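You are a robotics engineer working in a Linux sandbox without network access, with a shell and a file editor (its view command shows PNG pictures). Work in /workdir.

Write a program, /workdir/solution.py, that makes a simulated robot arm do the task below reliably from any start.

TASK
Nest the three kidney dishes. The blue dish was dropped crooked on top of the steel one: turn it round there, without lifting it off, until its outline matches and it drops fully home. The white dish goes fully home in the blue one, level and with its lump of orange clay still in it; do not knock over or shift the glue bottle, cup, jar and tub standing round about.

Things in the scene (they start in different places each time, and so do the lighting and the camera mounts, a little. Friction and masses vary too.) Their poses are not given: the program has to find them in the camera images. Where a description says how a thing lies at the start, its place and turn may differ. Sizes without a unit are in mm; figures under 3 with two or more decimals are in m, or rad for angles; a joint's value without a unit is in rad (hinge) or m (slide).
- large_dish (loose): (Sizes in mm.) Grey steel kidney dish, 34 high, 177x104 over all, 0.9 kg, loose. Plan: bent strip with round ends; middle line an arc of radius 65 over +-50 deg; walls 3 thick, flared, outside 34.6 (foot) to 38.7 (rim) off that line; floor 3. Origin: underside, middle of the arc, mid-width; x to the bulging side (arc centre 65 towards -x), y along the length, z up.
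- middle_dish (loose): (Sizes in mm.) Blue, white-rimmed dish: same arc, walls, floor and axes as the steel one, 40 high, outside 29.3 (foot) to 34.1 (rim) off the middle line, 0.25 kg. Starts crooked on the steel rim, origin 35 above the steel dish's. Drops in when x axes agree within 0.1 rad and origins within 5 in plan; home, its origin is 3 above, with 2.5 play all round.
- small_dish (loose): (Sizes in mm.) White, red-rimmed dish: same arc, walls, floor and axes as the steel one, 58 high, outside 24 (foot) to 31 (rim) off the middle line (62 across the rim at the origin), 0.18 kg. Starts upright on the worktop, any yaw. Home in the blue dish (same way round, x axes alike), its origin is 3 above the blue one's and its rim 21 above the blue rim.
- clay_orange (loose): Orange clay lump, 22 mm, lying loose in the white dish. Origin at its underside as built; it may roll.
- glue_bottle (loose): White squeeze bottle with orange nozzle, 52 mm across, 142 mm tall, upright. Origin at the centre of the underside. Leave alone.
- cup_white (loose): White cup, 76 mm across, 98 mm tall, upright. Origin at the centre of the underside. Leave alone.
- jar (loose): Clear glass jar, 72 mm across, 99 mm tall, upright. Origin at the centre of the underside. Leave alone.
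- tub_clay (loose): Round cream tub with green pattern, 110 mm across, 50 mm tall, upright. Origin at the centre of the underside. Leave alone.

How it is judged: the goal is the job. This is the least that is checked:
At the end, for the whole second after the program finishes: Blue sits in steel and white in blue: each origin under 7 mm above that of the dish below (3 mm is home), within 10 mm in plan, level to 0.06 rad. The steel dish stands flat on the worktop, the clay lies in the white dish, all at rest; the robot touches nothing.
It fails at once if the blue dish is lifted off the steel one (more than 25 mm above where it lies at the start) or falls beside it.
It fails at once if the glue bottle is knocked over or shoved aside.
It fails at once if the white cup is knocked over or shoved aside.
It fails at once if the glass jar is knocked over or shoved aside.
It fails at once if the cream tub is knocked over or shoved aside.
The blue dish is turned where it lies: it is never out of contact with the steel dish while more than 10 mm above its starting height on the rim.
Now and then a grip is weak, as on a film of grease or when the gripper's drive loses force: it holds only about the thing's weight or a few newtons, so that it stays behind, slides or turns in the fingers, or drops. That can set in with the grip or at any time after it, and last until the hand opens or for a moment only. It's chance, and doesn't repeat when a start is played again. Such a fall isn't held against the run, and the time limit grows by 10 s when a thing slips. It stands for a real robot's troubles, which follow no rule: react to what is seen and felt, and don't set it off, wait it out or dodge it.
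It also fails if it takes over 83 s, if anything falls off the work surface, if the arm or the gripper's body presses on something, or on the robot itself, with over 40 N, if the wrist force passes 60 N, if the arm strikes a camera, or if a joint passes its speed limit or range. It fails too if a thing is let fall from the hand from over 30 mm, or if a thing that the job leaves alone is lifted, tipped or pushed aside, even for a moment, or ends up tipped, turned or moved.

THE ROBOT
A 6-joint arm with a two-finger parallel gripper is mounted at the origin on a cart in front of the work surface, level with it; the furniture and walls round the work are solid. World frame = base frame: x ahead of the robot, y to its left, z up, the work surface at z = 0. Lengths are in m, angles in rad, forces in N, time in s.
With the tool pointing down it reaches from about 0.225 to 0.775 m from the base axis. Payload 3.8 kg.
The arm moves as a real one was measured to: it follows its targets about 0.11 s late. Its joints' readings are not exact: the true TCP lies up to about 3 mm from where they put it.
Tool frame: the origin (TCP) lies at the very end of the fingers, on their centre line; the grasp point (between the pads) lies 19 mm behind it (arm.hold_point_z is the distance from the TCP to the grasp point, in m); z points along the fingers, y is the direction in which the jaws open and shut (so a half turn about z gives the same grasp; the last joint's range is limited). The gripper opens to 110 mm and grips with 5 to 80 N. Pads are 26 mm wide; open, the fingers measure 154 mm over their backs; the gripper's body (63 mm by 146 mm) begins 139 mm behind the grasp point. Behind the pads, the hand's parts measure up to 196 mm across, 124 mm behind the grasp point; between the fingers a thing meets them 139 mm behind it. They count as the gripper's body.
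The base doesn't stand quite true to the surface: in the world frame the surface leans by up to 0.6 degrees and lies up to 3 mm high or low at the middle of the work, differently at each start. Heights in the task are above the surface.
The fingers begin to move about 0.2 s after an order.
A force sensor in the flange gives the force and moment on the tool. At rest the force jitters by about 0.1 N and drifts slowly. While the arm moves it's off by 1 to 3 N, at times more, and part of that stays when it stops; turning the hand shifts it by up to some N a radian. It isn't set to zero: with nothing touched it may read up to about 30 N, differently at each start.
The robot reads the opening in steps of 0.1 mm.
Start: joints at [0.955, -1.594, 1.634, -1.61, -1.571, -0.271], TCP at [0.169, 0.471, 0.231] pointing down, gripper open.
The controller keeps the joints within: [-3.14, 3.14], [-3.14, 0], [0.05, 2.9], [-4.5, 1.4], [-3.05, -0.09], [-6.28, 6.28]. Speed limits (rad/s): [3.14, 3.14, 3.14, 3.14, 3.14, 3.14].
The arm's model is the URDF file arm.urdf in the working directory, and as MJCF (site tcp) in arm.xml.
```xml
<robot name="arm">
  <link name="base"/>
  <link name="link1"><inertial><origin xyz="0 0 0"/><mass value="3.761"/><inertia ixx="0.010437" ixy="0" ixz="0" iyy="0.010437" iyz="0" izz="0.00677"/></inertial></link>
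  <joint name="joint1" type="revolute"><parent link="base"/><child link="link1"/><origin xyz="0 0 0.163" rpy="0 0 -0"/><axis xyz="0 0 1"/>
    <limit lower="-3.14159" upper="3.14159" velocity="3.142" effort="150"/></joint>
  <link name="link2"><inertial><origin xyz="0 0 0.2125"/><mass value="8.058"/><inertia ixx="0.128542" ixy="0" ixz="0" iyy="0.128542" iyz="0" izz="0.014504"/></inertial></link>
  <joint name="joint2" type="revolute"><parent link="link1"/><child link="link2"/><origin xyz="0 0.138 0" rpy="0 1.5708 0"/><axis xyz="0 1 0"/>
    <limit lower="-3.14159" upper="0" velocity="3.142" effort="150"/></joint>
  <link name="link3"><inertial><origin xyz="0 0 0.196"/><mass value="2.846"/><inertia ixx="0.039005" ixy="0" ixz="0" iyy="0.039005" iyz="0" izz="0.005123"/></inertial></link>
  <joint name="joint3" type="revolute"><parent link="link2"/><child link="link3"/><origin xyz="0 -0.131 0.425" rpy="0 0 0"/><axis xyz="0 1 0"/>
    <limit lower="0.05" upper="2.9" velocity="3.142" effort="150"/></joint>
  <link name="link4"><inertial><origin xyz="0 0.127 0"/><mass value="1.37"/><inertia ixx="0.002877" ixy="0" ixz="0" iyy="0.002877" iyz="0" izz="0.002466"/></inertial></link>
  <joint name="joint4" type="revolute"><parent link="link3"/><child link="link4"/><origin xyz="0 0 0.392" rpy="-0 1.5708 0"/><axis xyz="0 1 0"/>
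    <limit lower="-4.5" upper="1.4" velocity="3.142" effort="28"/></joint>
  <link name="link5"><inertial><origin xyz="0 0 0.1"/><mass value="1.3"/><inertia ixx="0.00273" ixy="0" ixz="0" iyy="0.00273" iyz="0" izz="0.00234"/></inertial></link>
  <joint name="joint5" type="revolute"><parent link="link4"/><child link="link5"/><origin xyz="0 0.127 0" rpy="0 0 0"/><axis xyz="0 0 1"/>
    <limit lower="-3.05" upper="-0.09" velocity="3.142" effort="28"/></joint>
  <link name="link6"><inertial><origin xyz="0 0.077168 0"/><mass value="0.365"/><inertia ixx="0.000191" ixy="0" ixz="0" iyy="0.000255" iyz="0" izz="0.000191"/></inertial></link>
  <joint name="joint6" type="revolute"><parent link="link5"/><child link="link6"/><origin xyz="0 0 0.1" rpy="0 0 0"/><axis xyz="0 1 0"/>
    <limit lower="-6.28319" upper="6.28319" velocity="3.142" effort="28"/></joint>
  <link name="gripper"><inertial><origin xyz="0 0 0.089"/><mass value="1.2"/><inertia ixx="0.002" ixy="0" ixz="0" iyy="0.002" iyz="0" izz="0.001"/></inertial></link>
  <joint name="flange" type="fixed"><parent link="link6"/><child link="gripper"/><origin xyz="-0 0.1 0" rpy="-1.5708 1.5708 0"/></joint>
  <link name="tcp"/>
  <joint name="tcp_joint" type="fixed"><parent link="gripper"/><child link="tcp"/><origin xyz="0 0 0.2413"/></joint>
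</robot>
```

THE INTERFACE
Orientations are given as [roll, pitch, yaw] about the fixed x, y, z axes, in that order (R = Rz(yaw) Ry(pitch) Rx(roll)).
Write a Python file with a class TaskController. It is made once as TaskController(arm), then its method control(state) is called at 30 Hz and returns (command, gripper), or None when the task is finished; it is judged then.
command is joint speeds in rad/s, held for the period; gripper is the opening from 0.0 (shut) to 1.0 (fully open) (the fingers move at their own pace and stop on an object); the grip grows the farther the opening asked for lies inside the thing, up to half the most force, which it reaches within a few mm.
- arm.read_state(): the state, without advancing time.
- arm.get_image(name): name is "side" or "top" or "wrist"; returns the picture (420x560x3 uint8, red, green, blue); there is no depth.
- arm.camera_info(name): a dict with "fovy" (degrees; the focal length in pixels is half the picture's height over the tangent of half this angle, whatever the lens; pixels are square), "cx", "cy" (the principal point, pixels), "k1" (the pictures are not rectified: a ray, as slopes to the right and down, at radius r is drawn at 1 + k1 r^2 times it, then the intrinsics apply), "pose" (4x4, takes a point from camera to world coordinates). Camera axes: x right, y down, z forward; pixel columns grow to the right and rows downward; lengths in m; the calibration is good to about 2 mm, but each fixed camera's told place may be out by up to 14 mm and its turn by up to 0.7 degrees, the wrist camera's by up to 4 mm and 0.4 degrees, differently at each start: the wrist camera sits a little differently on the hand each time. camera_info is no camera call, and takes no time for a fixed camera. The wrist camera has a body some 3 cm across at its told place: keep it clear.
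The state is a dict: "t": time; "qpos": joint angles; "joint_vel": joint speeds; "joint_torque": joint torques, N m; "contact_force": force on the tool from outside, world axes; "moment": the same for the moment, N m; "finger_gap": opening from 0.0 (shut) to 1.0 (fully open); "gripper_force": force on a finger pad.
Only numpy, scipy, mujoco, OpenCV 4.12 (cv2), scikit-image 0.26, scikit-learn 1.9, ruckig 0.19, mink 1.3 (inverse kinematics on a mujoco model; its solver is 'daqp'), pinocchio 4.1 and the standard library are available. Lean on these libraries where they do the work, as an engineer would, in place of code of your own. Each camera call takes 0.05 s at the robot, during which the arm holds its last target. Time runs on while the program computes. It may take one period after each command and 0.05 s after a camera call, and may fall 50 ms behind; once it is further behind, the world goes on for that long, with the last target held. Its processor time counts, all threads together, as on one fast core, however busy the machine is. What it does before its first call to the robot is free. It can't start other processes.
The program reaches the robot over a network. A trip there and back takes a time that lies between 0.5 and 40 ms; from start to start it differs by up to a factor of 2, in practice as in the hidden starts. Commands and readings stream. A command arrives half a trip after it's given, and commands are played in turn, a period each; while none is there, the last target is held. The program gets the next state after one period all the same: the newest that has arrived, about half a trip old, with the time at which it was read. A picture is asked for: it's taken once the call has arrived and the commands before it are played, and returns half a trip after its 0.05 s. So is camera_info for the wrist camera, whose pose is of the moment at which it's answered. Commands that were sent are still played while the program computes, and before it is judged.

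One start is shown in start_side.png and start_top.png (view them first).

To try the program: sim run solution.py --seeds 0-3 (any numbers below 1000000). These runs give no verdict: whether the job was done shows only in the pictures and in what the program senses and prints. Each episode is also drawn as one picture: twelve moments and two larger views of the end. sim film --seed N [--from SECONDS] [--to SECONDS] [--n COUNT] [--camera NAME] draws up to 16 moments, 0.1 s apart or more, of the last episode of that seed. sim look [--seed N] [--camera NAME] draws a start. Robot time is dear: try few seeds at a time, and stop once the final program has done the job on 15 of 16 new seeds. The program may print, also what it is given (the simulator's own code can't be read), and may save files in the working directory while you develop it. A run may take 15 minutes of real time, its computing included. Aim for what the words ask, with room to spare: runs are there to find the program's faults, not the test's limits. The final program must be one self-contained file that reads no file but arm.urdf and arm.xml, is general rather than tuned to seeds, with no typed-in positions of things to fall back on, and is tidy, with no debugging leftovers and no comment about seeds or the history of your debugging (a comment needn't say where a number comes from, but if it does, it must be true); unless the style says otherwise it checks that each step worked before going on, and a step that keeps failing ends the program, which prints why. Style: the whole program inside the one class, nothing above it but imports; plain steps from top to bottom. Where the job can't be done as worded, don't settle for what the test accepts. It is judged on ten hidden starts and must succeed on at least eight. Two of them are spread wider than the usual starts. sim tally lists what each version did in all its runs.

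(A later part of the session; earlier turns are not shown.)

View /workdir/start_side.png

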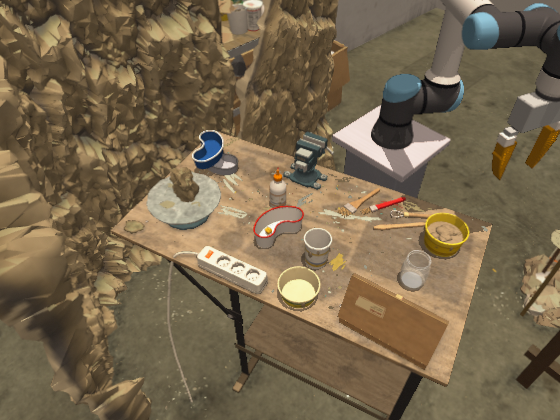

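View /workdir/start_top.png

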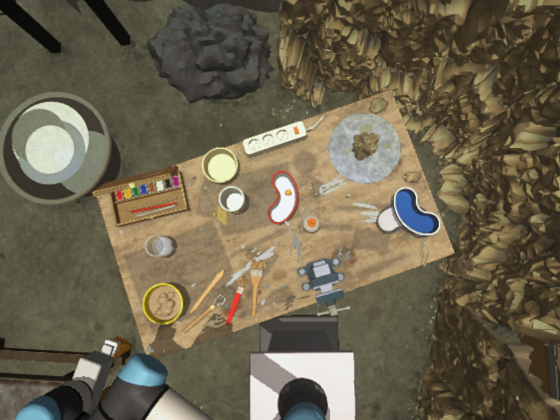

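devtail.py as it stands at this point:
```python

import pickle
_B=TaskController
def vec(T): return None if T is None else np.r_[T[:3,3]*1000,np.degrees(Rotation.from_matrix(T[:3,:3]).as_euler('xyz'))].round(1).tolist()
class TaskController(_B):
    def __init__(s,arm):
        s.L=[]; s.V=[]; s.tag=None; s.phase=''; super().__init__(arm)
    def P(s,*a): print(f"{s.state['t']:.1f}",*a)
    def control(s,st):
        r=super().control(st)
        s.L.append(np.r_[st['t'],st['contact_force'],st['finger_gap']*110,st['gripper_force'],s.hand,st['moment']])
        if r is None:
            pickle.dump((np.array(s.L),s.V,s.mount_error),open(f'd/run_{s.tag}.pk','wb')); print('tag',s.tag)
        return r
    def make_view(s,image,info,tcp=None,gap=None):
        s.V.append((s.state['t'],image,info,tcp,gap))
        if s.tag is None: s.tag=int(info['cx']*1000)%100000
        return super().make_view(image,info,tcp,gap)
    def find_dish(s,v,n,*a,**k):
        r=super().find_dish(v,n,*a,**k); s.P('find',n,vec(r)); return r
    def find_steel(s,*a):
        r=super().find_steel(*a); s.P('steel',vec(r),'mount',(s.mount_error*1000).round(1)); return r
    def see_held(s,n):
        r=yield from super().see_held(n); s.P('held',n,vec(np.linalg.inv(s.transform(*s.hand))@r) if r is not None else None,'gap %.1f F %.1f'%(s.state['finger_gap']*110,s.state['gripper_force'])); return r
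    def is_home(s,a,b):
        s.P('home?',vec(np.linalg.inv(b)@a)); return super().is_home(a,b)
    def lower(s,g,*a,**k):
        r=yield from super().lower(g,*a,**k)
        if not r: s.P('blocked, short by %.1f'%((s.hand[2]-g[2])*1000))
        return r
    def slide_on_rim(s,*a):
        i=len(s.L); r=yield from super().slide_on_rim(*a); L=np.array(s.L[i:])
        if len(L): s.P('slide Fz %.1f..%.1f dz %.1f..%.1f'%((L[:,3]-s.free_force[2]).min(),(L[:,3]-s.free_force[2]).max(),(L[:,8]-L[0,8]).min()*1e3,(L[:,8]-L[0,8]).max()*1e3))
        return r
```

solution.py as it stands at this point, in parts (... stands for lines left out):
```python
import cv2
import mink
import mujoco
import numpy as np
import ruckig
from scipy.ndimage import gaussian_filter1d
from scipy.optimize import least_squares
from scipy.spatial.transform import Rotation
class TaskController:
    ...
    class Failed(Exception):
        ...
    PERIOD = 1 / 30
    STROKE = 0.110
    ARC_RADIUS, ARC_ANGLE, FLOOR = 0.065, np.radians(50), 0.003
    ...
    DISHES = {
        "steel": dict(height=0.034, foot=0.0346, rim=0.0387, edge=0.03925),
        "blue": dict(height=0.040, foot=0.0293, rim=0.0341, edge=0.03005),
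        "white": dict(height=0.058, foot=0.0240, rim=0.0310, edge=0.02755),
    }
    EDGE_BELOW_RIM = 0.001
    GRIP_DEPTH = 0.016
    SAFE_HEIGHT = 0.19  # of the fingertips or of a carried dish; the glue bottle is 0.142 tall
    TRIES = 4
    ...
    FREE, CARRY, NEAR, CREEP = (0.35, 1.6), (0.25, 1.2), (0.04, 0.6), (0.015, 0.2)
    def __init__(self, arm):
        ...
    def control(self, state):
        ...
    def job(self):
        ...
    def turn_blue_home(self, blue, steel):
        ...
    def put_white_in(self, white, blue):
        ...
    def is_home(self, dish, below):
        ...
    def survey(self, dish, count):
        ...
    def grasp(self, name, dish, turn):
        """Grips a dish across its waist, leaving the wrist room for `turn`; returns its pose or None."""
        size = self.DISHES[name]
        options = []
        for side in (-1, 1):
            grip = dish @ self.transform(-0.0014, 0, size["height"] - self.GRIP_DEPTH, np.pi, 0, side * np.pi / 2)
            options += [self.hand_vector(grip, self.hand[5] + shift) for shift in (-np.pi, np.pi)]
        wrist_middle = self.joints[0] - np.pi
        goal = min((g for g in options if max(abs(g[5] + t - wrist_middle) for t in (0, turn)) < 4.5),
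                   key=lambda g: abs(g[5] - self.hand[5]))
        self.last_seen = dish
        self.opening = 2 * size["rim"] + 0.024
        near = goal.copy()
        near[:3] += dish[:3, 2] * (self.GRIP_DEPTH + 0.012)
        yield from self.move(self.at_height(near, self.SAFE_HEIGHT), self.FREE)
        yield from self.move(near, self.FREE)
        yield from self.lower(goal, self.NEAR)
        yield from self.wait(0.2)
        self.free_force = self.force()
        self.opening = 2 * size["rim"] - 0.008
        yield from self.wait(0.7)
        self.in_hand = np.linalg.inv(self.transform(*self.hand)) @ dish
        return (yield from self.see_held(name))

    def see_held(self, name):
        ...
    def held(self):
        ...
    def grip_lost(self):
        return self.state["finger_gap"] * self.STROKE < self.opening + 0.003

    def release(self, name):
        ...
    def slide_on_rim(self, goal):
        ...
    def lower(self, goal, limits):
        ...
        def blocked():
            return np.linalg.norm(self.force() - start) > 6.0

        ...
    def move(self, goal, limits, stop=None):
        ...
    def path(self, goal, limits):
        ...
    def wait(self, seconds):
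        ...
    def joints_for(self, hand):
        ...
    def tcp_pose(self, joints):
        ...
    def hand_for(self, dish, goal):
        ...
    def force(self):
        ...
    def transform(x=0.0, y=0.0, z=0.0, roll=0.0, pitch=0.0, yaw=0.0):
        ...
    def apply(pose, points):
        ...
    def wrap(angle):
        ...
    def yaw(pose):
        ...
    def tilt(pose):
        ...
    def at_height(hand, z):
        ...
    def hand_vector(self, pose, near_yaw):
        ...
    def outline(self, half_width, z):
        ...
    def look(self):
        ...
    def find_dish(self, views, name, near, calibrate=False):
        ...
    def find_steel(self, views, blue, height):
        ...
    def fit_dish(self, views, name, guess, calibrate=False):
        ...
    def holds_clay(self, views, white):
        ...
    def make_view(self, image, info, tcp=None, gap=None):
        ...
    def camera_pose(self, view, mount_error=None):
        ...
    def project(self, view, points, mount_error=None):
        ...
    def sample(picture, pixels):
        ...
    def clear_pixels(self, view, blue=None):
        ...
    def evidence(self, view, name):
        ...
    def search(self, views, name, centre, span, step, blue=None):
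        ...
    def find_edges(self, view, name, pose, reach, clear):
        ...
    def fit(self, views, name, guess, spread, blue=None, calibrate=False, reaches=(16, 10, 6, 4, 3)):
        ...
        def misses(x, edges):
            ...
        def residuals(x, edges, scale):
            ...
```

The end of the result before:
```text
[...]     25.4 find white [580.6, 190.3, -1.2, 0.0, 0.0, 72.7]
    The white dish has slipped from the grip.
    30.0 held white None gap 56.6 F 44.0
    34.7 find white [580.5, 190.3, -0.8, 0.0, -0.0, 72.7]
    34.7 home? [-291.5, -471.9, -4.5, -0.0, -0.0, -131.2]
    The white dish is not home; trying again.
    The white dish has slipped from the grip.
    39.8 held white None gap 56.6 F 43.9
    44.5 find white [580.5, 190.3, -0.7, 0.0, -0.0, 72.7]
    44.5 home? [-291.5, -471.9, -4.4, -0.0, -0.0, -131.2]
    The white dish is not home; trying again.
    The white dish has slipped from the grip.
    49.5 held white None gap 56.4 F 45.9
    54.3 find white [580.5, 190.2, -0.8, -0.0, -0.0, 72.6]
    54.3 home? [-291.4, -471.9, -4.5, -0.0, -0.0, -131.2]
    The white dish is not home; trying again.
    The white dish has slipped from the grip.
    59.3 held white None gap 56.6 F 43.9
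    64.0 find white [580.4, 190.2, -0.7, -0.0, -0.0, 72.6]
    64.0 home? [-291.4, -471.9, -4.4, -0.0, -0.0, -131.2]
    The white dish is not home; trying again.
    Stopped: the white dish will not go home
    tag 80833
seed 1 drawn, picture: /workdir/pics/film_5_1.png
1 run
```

```bash
cd /workdir; cat > show.py <<'E'
import sys,pickle,numpy as np,cv2
L,V,m=pickle.load(open(f'd/run_{sys.argv[1]}.pk','rb'))
a,b=float(sys.argv[2]),float(sys.argv[3])
np.set_printoptions(precision=1,suppress=True,linewidth=150)
for r in L[(L[:,0]>a)&(L[:,0]<b)][::int(sys.argv[4])]: print(np.r_[r[:6],r[6:9]*1000,np.degrees(r[11])],(r[12:]*10).round(1))
ims=[cv2.putText(v[1][...,::-1].copy(),'%.1f'%v[0],(5,20),0,.7,(0,255,0),2) for v in V if a<v[0]<b]
while len(ims)%3: ims.append(ims[0]*0)
if ims: cv2.imwrite('g.png',np.vstack([np.hstack(ims[i:i+3]) for i in range(0,len(ims),3)]))
E
python show.py 80833 9.5 17 3; python show.py 80833 10 31 1000
```

View /workdir/g.png

```text
[   9.5   -8.1    7.4   -1.5   92.2    0.   518.2 -357.2   73.7 -290.4] [0.3 0.5 1.7]
[   9.6   -7.8    7.4   -1.4   92.2    0.   518.2 -357.2   69.8 -290.4] [0.3 0.5 1.8]
[   9.7   -7.6    7.4   -1.1   92.2    0.   518.2 -357.2   65.9 -290.4] [0.3 0.5 1.8]
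[   9.8   -7.8    7.1   -1.4   92.2    0.   518.2 -357.2   62.4 -290.4] [0.3 0.5 1.8]
[   9.9   -7.7    7.5   -1.8   92.2    0.   518.2 -357.2   60.  -290.4] [0.2 0.5 1.8]
[  10.    -7.6    7.1   -1.8   92.2    0.   518.2 -357.2   58.7 -290.4] [0.3 0.5 1.8]
[  10.1   -7.7    7.1   -1.4   92.2    0.   518.2 -357.2   58.4 -290.4] [0.3 0.5 1.7]
[  10.2   -7.5    7.    -1.3   92.2    0.   518.2 -357.2   58.4 -290.4] [0.3 0.4 1.7]
[  10.3   -7.5    7.2   -1.6   92.2    0.   518.2 -357.2   58.4 -290.4] [0.3 0.5 1.8]
[  10.4   -7.4    7.1   -1.2   92.2    0.   518.2 -357.2   58.4 -290.4] [0.3 0.6 1.8]
[  10.5   -7.3    7.    -1.6   92.2    0.   518.2 -357.2   58.4 -290.4] [0.3 0.6 1.6]
[  10.6   -7.4    7.2   -1.5   89.2    0.   518.2 -357.2   58.4 -290.4] [0.3 0.5 1.8]
[  10.7   -5.2    5.7   -0.3   65.6   22.3  518.2 -357.2   58.4 -290.4] [-2.4 -4.6  1.7]
[  10.8   -7.1    6.6   -1.7   65.    37.5  518.2 -357.2   58.4 -290.4] [-0.1 -0.1  1.6]
[  10.9   -7.4    6.7   -1.4   65.    37.5  518.2 -357.2   58.4 -290.4] [-0.1 -0.2  1.6]
[  11.    -7.1    7.1   -1.2   65.    37.5  518.2 -357.2   58.4 -290.4] [-0.1 -0.2  1.7]
[  11.1   -7.2    7.    -1.    65.    37.5  518.2 -357.2   58.4 -290.4] [-0.1 -0.2  1.6]
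[  11.2   -7.2    6.7   -1.3   65.    37.5  518.2 -357.2   58.4 -290.4] [-0.1 -0.2  1.7]
[  11.3   -7.2    6.9   -1.3   65.    37.5  518.2 -357.2   58.4 -290.4] [-0.1 -0.2  1.7]
[  11.5   -7.1    6.9   -1.4   65.    37.5  518.2 -357.2   58.4 -290.4] [-0.1 -0.3  1.6]
[  11.6   -7.4    6.9   -1.4   65.    37.5  518.1 -357.2   58.4 -290.9] [-0.1 -0.2  1.9]
[  11.7   -7.3    6.8   -1.5   65.    37.5  518.  -357.3   58.4 -292.4] [-0.1  0.3  2.2]
[  11.8   -7.7    7.1   -1.7   65.    37.5  517.7 -357.3   58.4 -294.8] [-0.2  0.5  2.1]
[  11.9   -7.3    7.5   -1.2   65.    37.5  517.4 -357.4   58.5 -298.1] [-0.2  0.4  2.1]
[  12.    -6.4    6.9   -1.6   65.    37.5  517.1 -357.4   58.5 -301.5] [-0.2  0.3  2.1]
[  12.1   -6.6    7.6   -2.    65.    37.5  516.8 -357.5   58.4 -304.9] [-0.2  0.4  2.1]
[  12.2   -6.2    8.3   -1.1   65.    37.5  516.4 -357.5   58.4 -308.4] [-0.2  0.3  2. ]
[  12.3   -5.6    8.2   -1.3   65.    37.5  516.1 -357.6   58.4 -311.8] [-0.2  0.3  2. ]
[  12.4   -5.6    8.1   -1.1   65.    37.5  515.8 -357.6   58.4 -315.2] [-0.3  0.2  2. ]
[  12.5   -5.2    8.7   -0.6   65.    37.5  515.4 -357.7   58.5 -318.6] [-0.2  0.1  2. ]
[  12.6   -4.5    8.9   -1.4   65.    37.5  515.1 -357.7   58.5 -322.1] [-0.3 -0.   2. ]
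[  12.7   -4.1    8.2   -1.    65.    37.5  514.8 -357.8   58.5 -325.5] [-0.5 -0.1  1.9]
[  12.8   -3.7    8.8   -2.1   65.    37.5  514.5 -357.8   58.5 -328.9] [-0.4  0.1  1.8]
[  12.9   -2.6    8.5   -2.2   65.    37.5  514.1 -357.9   58.5 -332.3] [-0.6  0.2  1.7]
[  13.    -2.8    7.6   -1.3   65.    37.5  513.8 -357.9   58.5 -335.8] [-0.6  0.2  1.7]
[  13.1   -2.4    9.    -1.6   65.    37.5  513.5 -358.    58.5 -339.2] [-0.7  0.4  1.8]
[  13.2   -2.     8.4   -1.    65.    37.5  513.1 -358.    58.5 -342.6] [-0.7  0.4  1.7]
[  13.3   -1.1    8.7   -2.    65.    37.5  512.8 -358.1   58.4 -346. ] [-0.9  0.5  1.7]
[  13.4   -1.3    7.6   -2.2   65.    37.5  512.5 -358.1   58.4 -349.5] [-0.9  0.7  1.6]
[  13.5   -0.9    8.2   -1.4   65.    37.5  512.1 -358.2   58.4 -352.9] [-0.9  0.7  1.8]
[  13.6   -0.2    7.5   -2.    65.    37.5  511.8 -358.3   58.4 -356.3] [-1.   0.9  1.7]
[  13.7   -0.1    7.8   -1.8   65.    37.5  511.5 -358.3   58.4 -359.7] [-0.9  0.7  1.7]
[  13.8    0.9    7.4   -1.8   62.5   46.4  511.2 -358.4   58.4 -363.2] [0.3 0.1 1.6]
[  13.9    0.8    7.2   -1.6   62.5   46.4  510.8 -358.4   58.4 -366.6] [0.  0.1 1.6]
[  14.     1.4    6.8   -1.4   62.5   46.4  510.5 -358.5   58.4 -370. ] [-0.2  0.2  1.6]
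[  14.1    1.5    6.6   -1.1   62.5   46.4  510.2 -358.5   58.4 -373.5] [-0.1  0.2  1.6]
[  14.2    1.8    6.6   -1.    62.5   46.4  509.8 -358.6   58.4 -376.9] [-0.2  0.4  1.6]
[  14.3    1.9    6.1   -1.5   62.5   46.4  509.5 -358.6   58.4 -380.3] [-0.2  0.4  1.5]
[  14.4    1.9    6.3   -1.7   62.5   46.4  509.2 -358.7   58.4 -383.7] [-0.3  0.4  1.4]
[  14.5    2.4    6.1   -2.2   62.5   46.4  508.9 -358.7   58.4 -387.2] [-0.1  0.4  1.4]
[  14.6    2.8    5.5   -1.6   62.5   46.4  508.5 -358.8   58.4 -390.6] [-0.3  0.5  1.5]
[  14.7    3.     5.    -1.6   62.5   46.4  508.2 -358.8   58.4 -394. ] [-0.4  0.5  1.3]
[  14.8    3.2    4.3   -2.1   62.5   46.4  507.9 -358.9   58.4 -397.4] [-0.3  0.7  1.3]
[  14.9    2.9    4.2   -1.5   62.5   46.4  507.5 -358.9   58.4 -400.9] [-0.   0.4  1.3]
[  15.     3.3    2.8   -1.7   62.5   46.4  507.2 -359.    58.4 -404.3] [0.  0.7 1.2]
[  15.1    3.2    2.4   -1.8   62.5   46.4  506.9 -359.    58.4 -407.7] [0.1 0.7 1.2]
[  15.2    3.2    2.6   -2.9   62.5   46.4  506.5 -359.1   58.3 -411.1] [0.4 0.6 1.2]
[  15.3    3.3    2.8   -2.9   62.5   46.4  506.2 -359.1   58.3 -414.6] [0.6 0.7 1.1]
[  15.4    3.9    2.1   -2.4   62.5   46.4  505.9 -359.2   58.3 -418. ] [0.6 0.4 1. ]
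[  15.5    3.8    2.    -3.    62.5   46.4  505.6 -359.2   58.2 -421.3] [0.8 0.3 0.9]
[  15.6    3.5    1.4   -4.2   62.2   49.8  505.3 -359.3   58.1 -424.1] [ 0.9 -0.1  0.8]
[  15.7    3.     1.    -5.1   62.2   49.8  505.1 -359.3   58.  -425.9] [0.3 0.3 0.6]
[  15.8    3.7    1.    -5.1   62.2   49.8  505.1 -359.3   57.9 -426.7] [0.2 0.3 0.6]
[  15.9    3.2    1.    -5.    62.2   49.8  505.  -359.3   57.8 -426.8] [0.3 0.3 0.5]
[  16.     3.1    0.3   -4.7   62.2   49.8  505.  -359.3   57.8 -426.8] [0.3 0.3 0.4]
[  16.1    3.    -0.    -4.6   62.2   49.8  505.  -359.3   57.8 -426.8] [0.3 0.3 0.5]
[  16.2    3.     0.1   -4.8   62.2   49.8  505.  -359.3   57.8 -426.8] [0.2 0.3 0.5]
[  16.4    3.2    0.3   -4.7   62.2   49.8  505.  -359.3   57.8 -426.8] [0.3 0.3 0.6]
[  16.5    3.     0.1   -4.4   62.2   49.8  505.  -359.3   57.8 -426.8] [0.3 0.3 0.6]
[  16.6    3.1    0.2   -1.6   73.9    0.   505.  -359.3   57.8 -426.8] [ 0.3 -0.2  0.5]
[  16.7    3.1    0.5   -1.5   89.9    0.   505.  -359.3   57.8 -426.8] [ 0.4 -0.1  0.5]
[  16.8    2.8    0.4   -1.6   91.9    0.   505.  -359.3   57.8 -426.8] [ 0.4 -0.2  0.5]
[  16.9    3.     0.2   -1.7   92.2    0.   505.  -359.3   57.8 -426.8] [ 0.4 -0.1  0.5]
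[  17.     3.1    0.3   -1.5   92.2    0.   505.  -359.3   58.6 -426.8] [ 0.4 -0.1  0.5]
[  10.    -7.6    7.1   -1.8   92.2    0.   518.2 -357.2   58.7 -290.4] [0.3 0.5 1.8]
```

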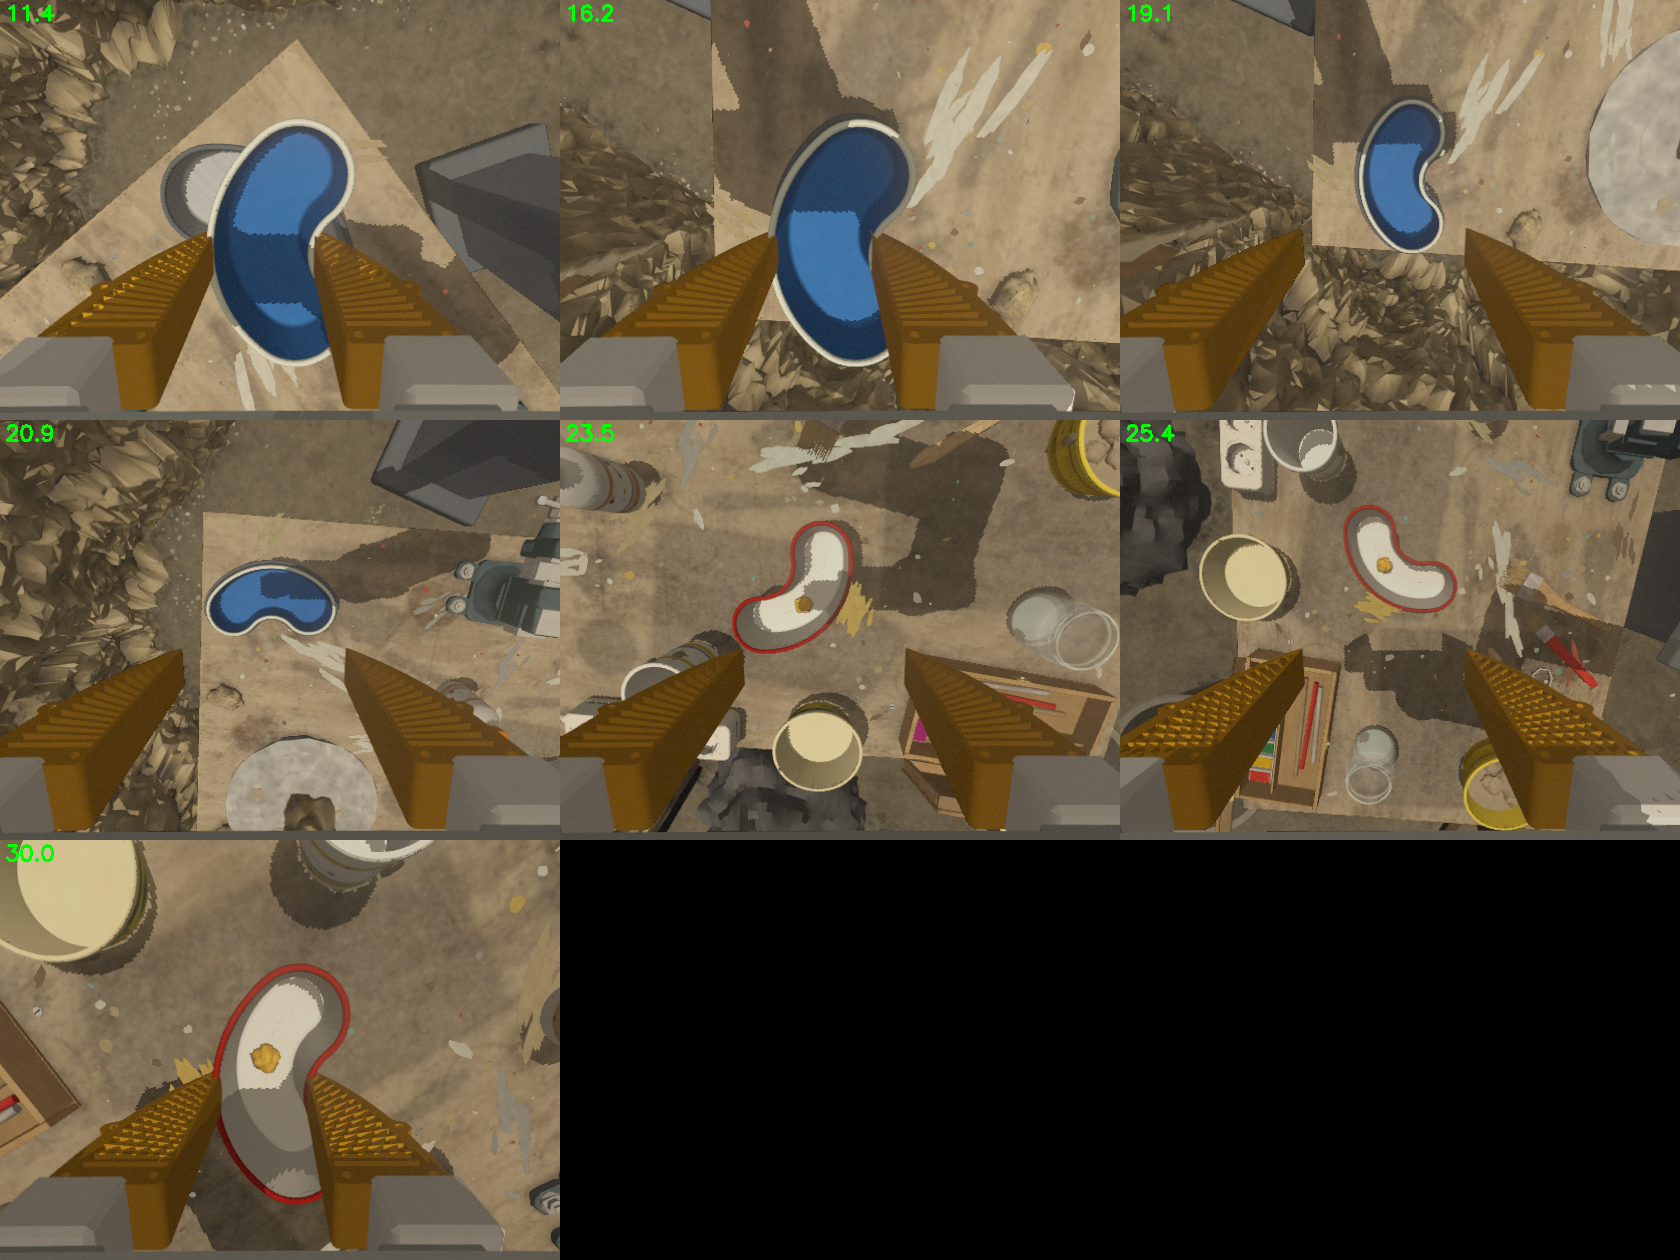

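```bash
cd /workdir; python - <<'E'
s=open('solution.py').read()
s=s.replace('''return self.state["finger_gap"] * self.STROKE < self.opening + 0.003''','''return self.state["gripper_force"] < 0.3''')
open('solution.py','w').write(s)
s=s.replace('''        self.opening = 2 * size["rim"] - 0.008
''','''        for d in (6,4,3,2,1,0,-1,-2,-3,-4,-5,-6,-8):
            self.opening = 2 * size["rim"] + d/1000
            yield from self.wait(0.45)
            print(name,'cmd %.1f gap %.1f F %.1f'%(self.opening*1e3,self.state['finger_gap']*110,self.state['gripper_force']))
''')
open('dev.py','w').write(s+open('devtail.py').read())
E
sim run dev.py --seeds 2
```

```text
seed 2: ran (59.33 s, 0.59 s of it while the program computed)
  peaks (forces smoothed over 0.04 s; joint_speed as a share of its limit): {'wrist_N': 13.98, 'joint_speed': 0.52}
  printed:
    6.0 find blue [543.8, 229.8, 31.9, 0.0, -0.0, 21.4]
    6.0 steel [538.7, 227.3, -2.0, -0.0, 0.0, -141.3] mount [-1.9 -0.9 -0.3  2.  -3.9 -0.4]
    blue cmd 74.2 gap 74.3 F 0.0
    blue cmd 72.2 gap 72.2 F 0.0
    blue cmd 71.2 gap 71.2 F 0.0
    blue cmd 70.2 gap 70.2 F 0.1
    blue cmd 69.2 gap 69.2 F 0.2
    blue cmd 68.2 gap 68.2 F 1.1
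    blue cmd 67.2 gap 67.4 F 3.8
    blue cmd 66.2 gap 66.5 F 9.7
    blue cmd 65.2 gap 65.7 F 20.1
    blue cmd 64.2 gap 65.1 F 34.3
    blue cmd 63.2 gap 64.8 F 37.9
    blue cmd 62.2 gap 64.8 F 37.9
    blue cmd 60.2 gap 64.8 F 37.9
    16.6 held blue [-0.2, 2.0, 23.6, 180.0, -0.0, 90.5] gap 64.8 F 37.9
    21.9 slide Fz -3.6..1.7 dz -0.2..0.2
    22.2 held blue [-0.3, 2.2, 24.0, 180.0, -0.0, 90.5] gap 64.8 F 38.2
    29.3 find blue [540.1, 227.8, 0.5, 0.0, -0.0, -141.0]
    29.3 home? [-1.5, 0.5, 2.6, 0.0, -0.0, 0.3]
    33.5 find white [581.5, -271.3, -5.0, -0.0, 0.0, -153.8]
    white cmd 68.0 gap 68.1 F 0.0
    white cmd 66.0 gap 66.0 F 0.0
    white cmd 65.0 gap 65.0 F 0.0
    white cmd 64.0 gap 64.0 F 0.1
    white cmd 63.0 gap 63.0 F 0.2
    white cmd 62.0 gap 62.0 F 0.5
    white cmd 61.0 gap 61.1 F 2.5
    white cmd 60.0 gap 60.2 F 7.0
    white cmd 59.0 gap 59.5 F 16.8
    white cmd 58.0 gap 58.7 F 31.0
    white cmd 57.0 gap 58.6 F 38.3
    white cmd 56.0 gap 58.6 F 38.3
    white cmd 54.0 gap 58.6 F 38.3
    43.9 held white [-0.0, -1.9, 42.1, 180.0, 0.0, -90.1] gap 58.6 F 38.3
    45.1 held white [0.1, -1.9, 42.4, 180.0, 0.0, -90.1] gap 58.6 F 38.3
    50.2 held white [-0.0, -1.9, 42.3, 180.0, 0.0, -90.1] gap 58.6 F 38.3
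    53.2 blocked, short by 4.6
    57.9 find white [540.6, 228.2, 5.6, -0.0, 0.0, -140.9]
    57.9 home? [-0.6, -0.1, 5.0, -0.0, 0.0, 0.1]
    The dishes are nested, with the clay in the white one.
    tag 80833
seed 2 drawn, picture: /workdir/pics/film_6_2.png
1 run
```

```bash
cd /workdir; python show.py 80833 22 26 4 | head -40; python - <<'E'
s=open('solution.py').read()
s=s.replace('2 * size["rim"] - 0.008','2 * size["rim"] - 0.0035').replace('-0.0014, 0,','-0.002, 0,').replace("start) > 6.0","start) > 5.0")
open('solution.py','w').write(s)
s=open('devtail.py').read().replace("int(info['cx']*1000)%100000","int(abs(info['pose'][0,3]+info['pose'][1,3])*1e7)%100000")
open('devtail.py','w').write(s)
E
cat solution.py devtail.py > dev.py; sim run dev.py --seeds 3-8
```

```text
[  22.    -0.1    0.3   -8.8   64.8   38.2  540.4  228.4   55.8 -410.9] [ 0.4 -0.4 -0. ]
[  22.2   -0.2    0.3   -9.2   64.8   38.2  540.4  228.4   55.8 -410.9] [ 0.3 -0.5 -0. ]
[  22.4   -0.     0.4   -9.    64.8   38.2  540.4  228.4   55.8 -410.9] [ 0.4 -0.5 -0.1]
[  22.5   -0.1    0.4   -8.8   64.8   38.2  540.6  228.5   55.8 -410.9] [ 0.3 -0.5 -0.1]
[  22.6    0.     0.3   -9.2   64.8   38.2  540.6  228.5   55.8 -410.9] [ 0.4 -0.5 -0.1]
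[  22.8   -0.1    0.3   -8.9   64.8   38.2  540.6  228.5   55.7 -410.9] [ 0.3 -0.4 -0.1]
[  22.9   -0.1    0.1   -8.9   64.8   38.2  540.6  228.5   55.2 -410.9] [ 0.3 -0.5 -0.1]
[  23.    -0.2    0.6   -8.7   64.8   38.2  540.6  228.5   53.9 -410.9] [ 0.4 -0.4 -0.1]
[  23.2   -0.3    0.5   -8.4   64.8   38.2  540.6  228.5   52.  -410.9] [ 0.3 -0.4 -0.1]
[  23.3   -0.5    0.8   -8.3   64.8   38.2  540.6  228.5   50.  -410.9] [ 0.4 -0.4 -0.2]
[  23.4   -0.5    0.7   -8.5   64.8   38.2  540.6  228.5   48.1 -410.9] [ 0.3 -0.4 -0.2]
[  23.6   -0.2    0.6   -8.5   64.8   38.2  540.6  228.5   46.1 -410.9] [ 0.2 -0.4 -0.1]
[  23.7   -0.5    0.9   -8.5   64.8   38.2  540.6  228.5   44.1 -410.9] [ 0.3 -0.4 -0.2]
[  23.8   -0.5    0.6   -8.3   64.8   38.2  540.6  228.5   42.2 -410.9] [ 0.3 -0.5 -0.1]
[  24.    -0.2    0.9   -8.4   64.8   38.2  540.6  228.5   40.2 -410.9] [ 0.2 -0.4 -0.2]
[  24.1   -0.3    1.3   -8.3   64.8   38.2  540.6  228.5   38.2 -410.9] [ 0.2 -0.3 -0.1]
[  24.2    0.3    1.    -8.2   64.8   38.2  540.6  228.5   36.4 -410.9] [ 0.4 -0.7 -0.2]
[  24.4    0.4    1.2   -8.4   64.8   38.1  540.6  228.5   35.3 -410.9] [ 1.1 -2.2 -0.2]
[  24.5    0.9    1.1   -8.2   64.8   38.1  540.6  228.5   35.  -410.9] [ 1.7 -3.4 -0.2]
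[  24.6    1.     1.3   -8.    64.8   38.1  540.6  228.5   35.  -410.9] [ 1.9 -3.6 -0.2]
[  24.8    0.7    1.2   -8.1   64.8   38.1  540.6  228.5   35.  -410.9] [ 1.9 -3.6 -0.2]
[  24.9    0.1    0.3   -5.4   84.4    0.   540.6  228.5   35.  -410.9] [ 0.5 -0.6 -0.1]
[  25.    -0.1    0.7   -5.5   91.7    0.   540.6  228.5   35.  -410.9] [ 0.5 -0.7 -0. ]
[  25.2   -0.     0.4   -5.3   92.2    0.   540.6  228.5   35.  -410.9] [ 0.5 -0.7 -0.1]
[  25.3   -0.1    0.7   -5.7   92.2    0.   540.6  228.5   36.7 -410.9] [ 0.4 -0.7 -0.1]
[  25.4   -0.4    0.9   -6.4   92.2    0.   540.6  228.5   46.7 -410.9] [ 0.6 -0.7 -0.2]
[  25.6   -0.2    0.5   -5.9   92.2    0.   540.6  228.5   59.2 -410.9] [ 0.4 -0.7 -0.2]
[  25.7   -0.3    0.6   -5.    92.2    0.   540.6  228.5   64.7 -410.9] [ 0.5 -0.8 -0.1]
[  25.8   -0.4    0.9   -5.5   92.2    0.   540.6  228.5   65.3 -410.9] [ 0.5 -0.8 -0.2]
[  26.    -0.     0.9   -6.3   92.2    0.   540.6  228.5   73.8 -410.9] [ 0.4 -0.7 -0.1]
seed 3: ran (45.72 s, 0.67 s of it while the program computed)
  peaks (forces smoothed over 0.04 s; joint_speed as a share of its limit): {'wrist_N': 9.08, 'joint_speed': 0.52}
  printed:
    6.3 find blue [579.7, 116.2, 31.8, 0.0, 0.0, -82.5]
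    6.3 steel [569.8, 117.3, -2.2, -0.0, 0.0, -160.4] mount [-1.7  1.5  0.4  1.8  0.6  0.5]
    11.2 held blue [-0.1, 1.8, 23.7, 180.0, 0.0, 90.0] gap 65.3 F 26.9
    14.1 slide Fz -3.9..0.6 dz -0.4..0.0
    14.3 held blue [-0.1, 1.9, 24.2, 180.0, 0.0, 90.0] gap 65.3 F 26.8
    21.4 find blue [571.4, 117.5, 1.0, 0.0, 0.0, -160.2]
    21.4 home? [-1.6, 0.3, 3.2, 0.0, 0.0, 0.2]
    25.5 find white [478.7, -325.1, -5.3, 0.0, 0.0, 1.0]
    29.7 held white [-0.2, 1.5, 42.1, -180.0, 0.0, 90.3] gap 59.1 F 22.9
    30.9 held white [-0.1, 1.3, 42.4, -180.0, 0.0, 90.3] gap 59.1 F 22.8
    36.4 held white [-0.2, 1.6, 41.8, -180.0, 0.0, 90.2] gap 59.1 F 22.8
    39.6 blocked, short by 3.7
    44.3 find white [571.1, 117.5, 4.4, 0.0, 0.0, -160.3]
    44.3 home? [0.3, -0.1, 3.4, 0.0, -0.0, -0.1]
    The dishes are nested, with the clay in the white one.
    tag 38362
seed 4: ran (56.06 s, 1.75 s of it while the program computed)
  peaks (forces smoothed over 0.04 s; joint_speed as a share of its limit): {'wrist_N': 8.28, 'joint_speed': 0.53}
  printed:
    6.8 find blue [486.8, -198.4, 32.9, 0.0, -0.0, 40.6]
    6.8 steel [479.2, -189.6, -1.1, 0.0, -0.0, 101.8] mount [-2.1  1.6  0.3  0.5  1.1  0.8]
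    12.2 held blue [-1.1, 1.9, 23.1, 180.0, -0.0, 90.3] gap 65.3 F 27.4
    14.6 slide Fz -4.2..0.5 dz -0.5..0.0
    14.9 held blue [-1.0, 2.0, 23.3, 180.0, -0.0, 90.3] gap 65.3 F 27.4
    21.9 find blue [473.6, -164.8, 18.2, -13.0, -25.6, 110.1]
    21.9 home? [25.4, 0.4, 19.3, -13.0, -25.6, 8.3]
    The blue dish is not home; trying again.
    21.9 steel None mount [-2.1  1.6  0.3  0.5  1.1  0.8]
    The blue dish has slipped from the grip.
    27.0 held blue None gap 64.7 F 0.0
    32.1 find blue [464.9, -158.5, -4.8, 7.7, -13.0, 104.7]
    32.1 home? [33.4, 7.6, -3.7, 7.7, -13.0, 2.9]
    The blue dish is not home; trying again.
    32.1 steel None mount [-2.1  1.6  0.3  0.5  1.1  0.8]
    The blue dish has slipped from the grip.
    37.3 held blue None gap 74.9 F 39.0
    42.3 find blue [473.6, -166.7, 2.3, 1.2, 2.6, 102.5]
    42.3 home? [23.5, 0.7, 3.4, 1.2, 2.6, 0.7]
    The blue dish is not home; trying again.
    42.3 steel None mount [-2.1  1.6  0.3  0.5  1.1  0.8]
    47.6 held blue [-1.4, 1.9, 22.8, 178.8, 2.6, 90.1] gap 71.5 F 41.5
    48.8 slide Fz -0.6..0.7 dz -0.0..0.0
    49.0 held blue [-1.4, 2.0, 22.8, 178.8, 2.6, 90.1] gap 71.5 F 41.5
    49.8 blocked, short by -9.5
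    54.5 find blue [472.4, -177.9, 14.9, -9.6, -21.4, 109.8]
    54.5 home? [12.9, 4.2, 15.9, -9.6, -21.4, 8.0]
    The blue dish is not home; trying again.
    54.5 steel None mount [-2.1  1.6  0.3  0.5  1.1  0.8]
    Stopped: the blue dish will not go home
    tag 63805
seed 5: stopped at 49.38 s: the force at the wrist passed 60 N (49.38 s, 0.96 s of it while the program computed)
  peaks (forces smoothed over 0.04 s; joint_speed as a share of its limit): {'wrist_N': 60.07, 'joint_speed': 0.54}
  printed:
    7.3 find blue [520.0, -303.3, 25.0, -0.7, 2.5, 167.9]
    7.3 steel [518.8, -305.3, -9.0, 0.0, 0.0, 5.0] mount [-2.6  3.9  0.9  0.4 -1.4  0.2]
    11.5 held blue [-1.0, -3.7, 21.2, -179.3, 2.5, -90.0] gap 65.3 F 26.0
    16.8 slide Fz -3.0..2.2 dz 0.0..0.5
    17.1 held blue [-1.2, -3.5, 22.0, -179.3, 2.5, -90.1] gap 65.3 F 25.9
    24.2 find blue [527.7, -304.8, -6.6, 0.0, 3.1, 4.6]
    24.2 home? [8.9, -0.3, 2.4, 0.0, 3.1, -0.4]
    The blue dish is not home; trying again.
    24.2 steel [531.1, -304.2, -9.0, -0.0, -0.0, 4.6] mount [-2.6  3.9  0.9  0.4 -1.4  0.2]
    29.4 held blue [-0.8, 1.8, 20.4, 180.0, 3.1, 90.4] gap 74.3 F 38.6
    30.0 slide Fz -0.6..1.6 dz -0.0..0.1
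    30.3 held blue [-0.9, 1.5, 20.5, -180.0, 3.1, 90.4] gap 74.3 F 38.5
    31.2 blocked, short by -10.4
    35.9 find blue [528.6, -292.0, -18.1, 15.7, 1.9, 3.7]
    35.9 home? [-1.6, 12.4, -9.1, 15.7, 1.9, -0.9]
    The blue dish is not home; trying again.
    35.9 steel [532.9, -302.7, -9.0, 0.0, 0.0, 4.7] mount [-2.6  3.9  0.9  0.4 -1.4  0.2]
    The blue dish has slipped from the grip.
    41.1 held blue None gap 72.0 F 52.1
    46.1 find blue [536.5, -304.1, -52.1, -6.4, -15.0, 6.0]
    46.1 home? [3.5, -1.7, -43.2, -6.4, -15.0, 1.4]
    The blue dish is not home; trying again.
    46.1 steel [529.5, -302.3, -9.0, -0.0, 0.0, 3.4] mount [-2.6  3.9  0.9  0.4 -1.4  0.2]
    49.4 blocked, short by 30.4
seed 6: ran (55.49 s, 0.84 s of it while the program computed)
  peaks (forces smoothed over 0.04 s; joint_speed as a share of its limit): {'wrist_N': 7.75, 'joint_speed': 0.52}
  printed:
    6.4 find blue [606.8, 59.0, 36.7, -0.0, -0.0, -97.6]
    6.4 steel [597.6, 46.3, 2.7, -0.0, 0.0, -151.4] mount [-3.   0.8  0.2  1.5  0.4  0.9]
    11.4 held blue [-0.1, 1.9, 24.1, 180.0, -0.0, 90.0] gap 65.3 F 26.9
    13.6 slide Fz -4.2..0.5 dz -0.5..0.0
    13.9 held blue [-0.3, 2.1, 24.6, 180.0, -0.0, 90.1] gap 65.3 F 26.8
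    20.9 find blue [599.3, 47.2, 4.7, 0.0, -0.0, -151.4]
    20.9 home? [-1.9, 0.1, 2.1, 0.0, -0.0, -0.0]
    24.7 find white [475.2, -260.5, 3.7, 0.0, -0.0, 52.6]
    28.9 held white [-0.5, 1.5, 41.6, -180.0, 0.0, 90.0] gap 58.8 F 13.6
    The white dish has slipped from the grip.
    30.1 held white None gap 58.6 F 5.1
    34.8 find white [474.8, -260.5, 3.7, 0.0, -0.0, 52.5]
    34.8 home? [256.4, 210.7, -1.1, 0.0, -0.0, -156.1]
    The white dish is not home; trying again.
    39.8 held white [-0.5, 1.6, 41.5, -180.0, 0.0, 89.9] gap 58.8 F 13.4
    41.0 held white [-0.4, 1.5, 41.9, -180.0, 0.0, 89.9] gap 58.8 F 13.4
    46.4 held white [-0.6, 1.7, 41.9, -180.0, -0.0, 90.0] gap 58.8 F 13.4
    49.4 blocked, short by 6.0
    54.0 find white [599.6, 47.6, 10.6, -0.0, -0.0, -151.6]
    54.0 home? [-0.5, -0.3, 5.8, -0.0, 0.0, -0.2]
    The dishes are nested, with the clay in the white one.
    tag 67456
seed 7: ran (47.11 s, 0.79 s of it while the program computed)
  peaks (forces smoothed over 0.04 s; joint_speed as a share of its limit): {'wrist_N': 10.02, 'joint_speed': 0.52}
  printed:
    7.0 find blue [528.1, -225.9, 31.3, -0.0, 0.0, 152.5]
    7.0 steel [533.2, -218.1, -2.7, 0.0, -0.0, 35.4] mount [-1.2  1.3  0.3  3.9  0.   0.3]
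    11.3 held blue [-0.4, -2.0, 22.9, -180.0, 0.0, -90.3] gap 65.3 F 26.7
    15.2 slide Fz -2.7..0.9 dz -0.3..0.0
    15.5 held blue [-0.6, -1.9, 23.1, -180.0, 0.0, -90.3] gap 65.3 F 26.7
    22.6 find blue [531.0, -219.7, 0.1, 0.4, 2.1, 36.0]
    22.6 home? [-2.7, 0.0, 2.8, 0.4, 2.1, 0.6]
    26.7 find white [533.3, 226.3, 1.7, 0.0, -0.0, -39.4]
    31.6 held white [0.4, 1.8, 41.5, -180.0, 0.0, 89.3] gap 59.1 F 23.1
    32.8 held white [0.2, 1.7, 41.9, -180.0, 0.0, 89.4] gap 59.1 F 23.1
    37.8 held white [0.1, 3.5, 41.1, 179.6, 2.1, 89.3] gap 59.1 F 23.1
    41.0 blocked, short by 7.6
    45.7 find white [531.0, -220.2, 4.7, 0.0, 0.0, 35.6]
    45.7 home? [-0.5, -0.4, 4.6, -0.4, -2.1, -0.4]
    The dishes are nested, with the clay in the white one.
    tag 18977
seed 8: ran (44.99 s, 0.7 s of it while the program computed)
  peaks (forces smoothed over 0.04 s; joint_speed as a share of its limit): {'wrist_N': 12.22, 'joint_speed': 0.52}
  printed:
    6.0 find blue [506.6, 186.1, 32.5, 0.0, 0.0, 179.8]
    6.0 steel [503.6, 195.0, -1.5, 0.0, -0.0, 80.7] mount [-0.1  0.5  0.1  1.8 -3.6 -0.9]
    10.4 held blue [-0.3, -2.0, 23.8, -180.0, 0.0, -90.1] gap 65.3 F 26.6
    14.0 slide Fz -2.5..1.5 dz -0.0..0.2
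    14.3 held blue [-0.5, -1.9, 24.2, -180.0, 0.0, -90.2] gap 65.3 F 26.6
    21.3 find blue [504.1, 193.3, 1.7, -0.0, 0.0, 80.6]
    21.3 home? [-1.7, -0.7, 3.2, -0.0, 0.0, -0.1]
    25.4 find white [557.4, -210.3, -1.1, 0.0, 0.0, 29.1]
    30.0 held white [-0.1, 1.9, 41.9, -180.0, 0.0, 90.4] gap 59.1 F 23.1
    31.2 held white [-0.0, 1.8, 42.2, -180.0, 0.0, 90.4] gap 59.1 F 23.1
    36.0 held white [-0.0, 1.9, 42.1, -180.0, 0.0, 90.4] gap 59.1 F 23.1
    38.9 blocked, short by 4.0
    43.6 find white [503.8, 193.0, 5.9, 0.0, -0.0, 80.6]
    43.6 home? [-0.3, 0.2, 4.1, 0.0, -0.0, 0.0]
    The dishes are nested, with the clay in the white one.
    tag 90307
seed 3 drawn, picture: /workdir/pics/film_12_3.png
seed 4 drawn, picture: /workdir/pics/film_12_4.png
seed 5 drawn, picture: /workdir/pics/film_12_5.png
seed 6 drawn, picture: /workdir/pics/film_12_6.png
seed 7 drawn, picture: /workdir/pics/film_12_7.png
seed 8 drawn, picture: /workdir/pics/film_12_8.png
6 run
```

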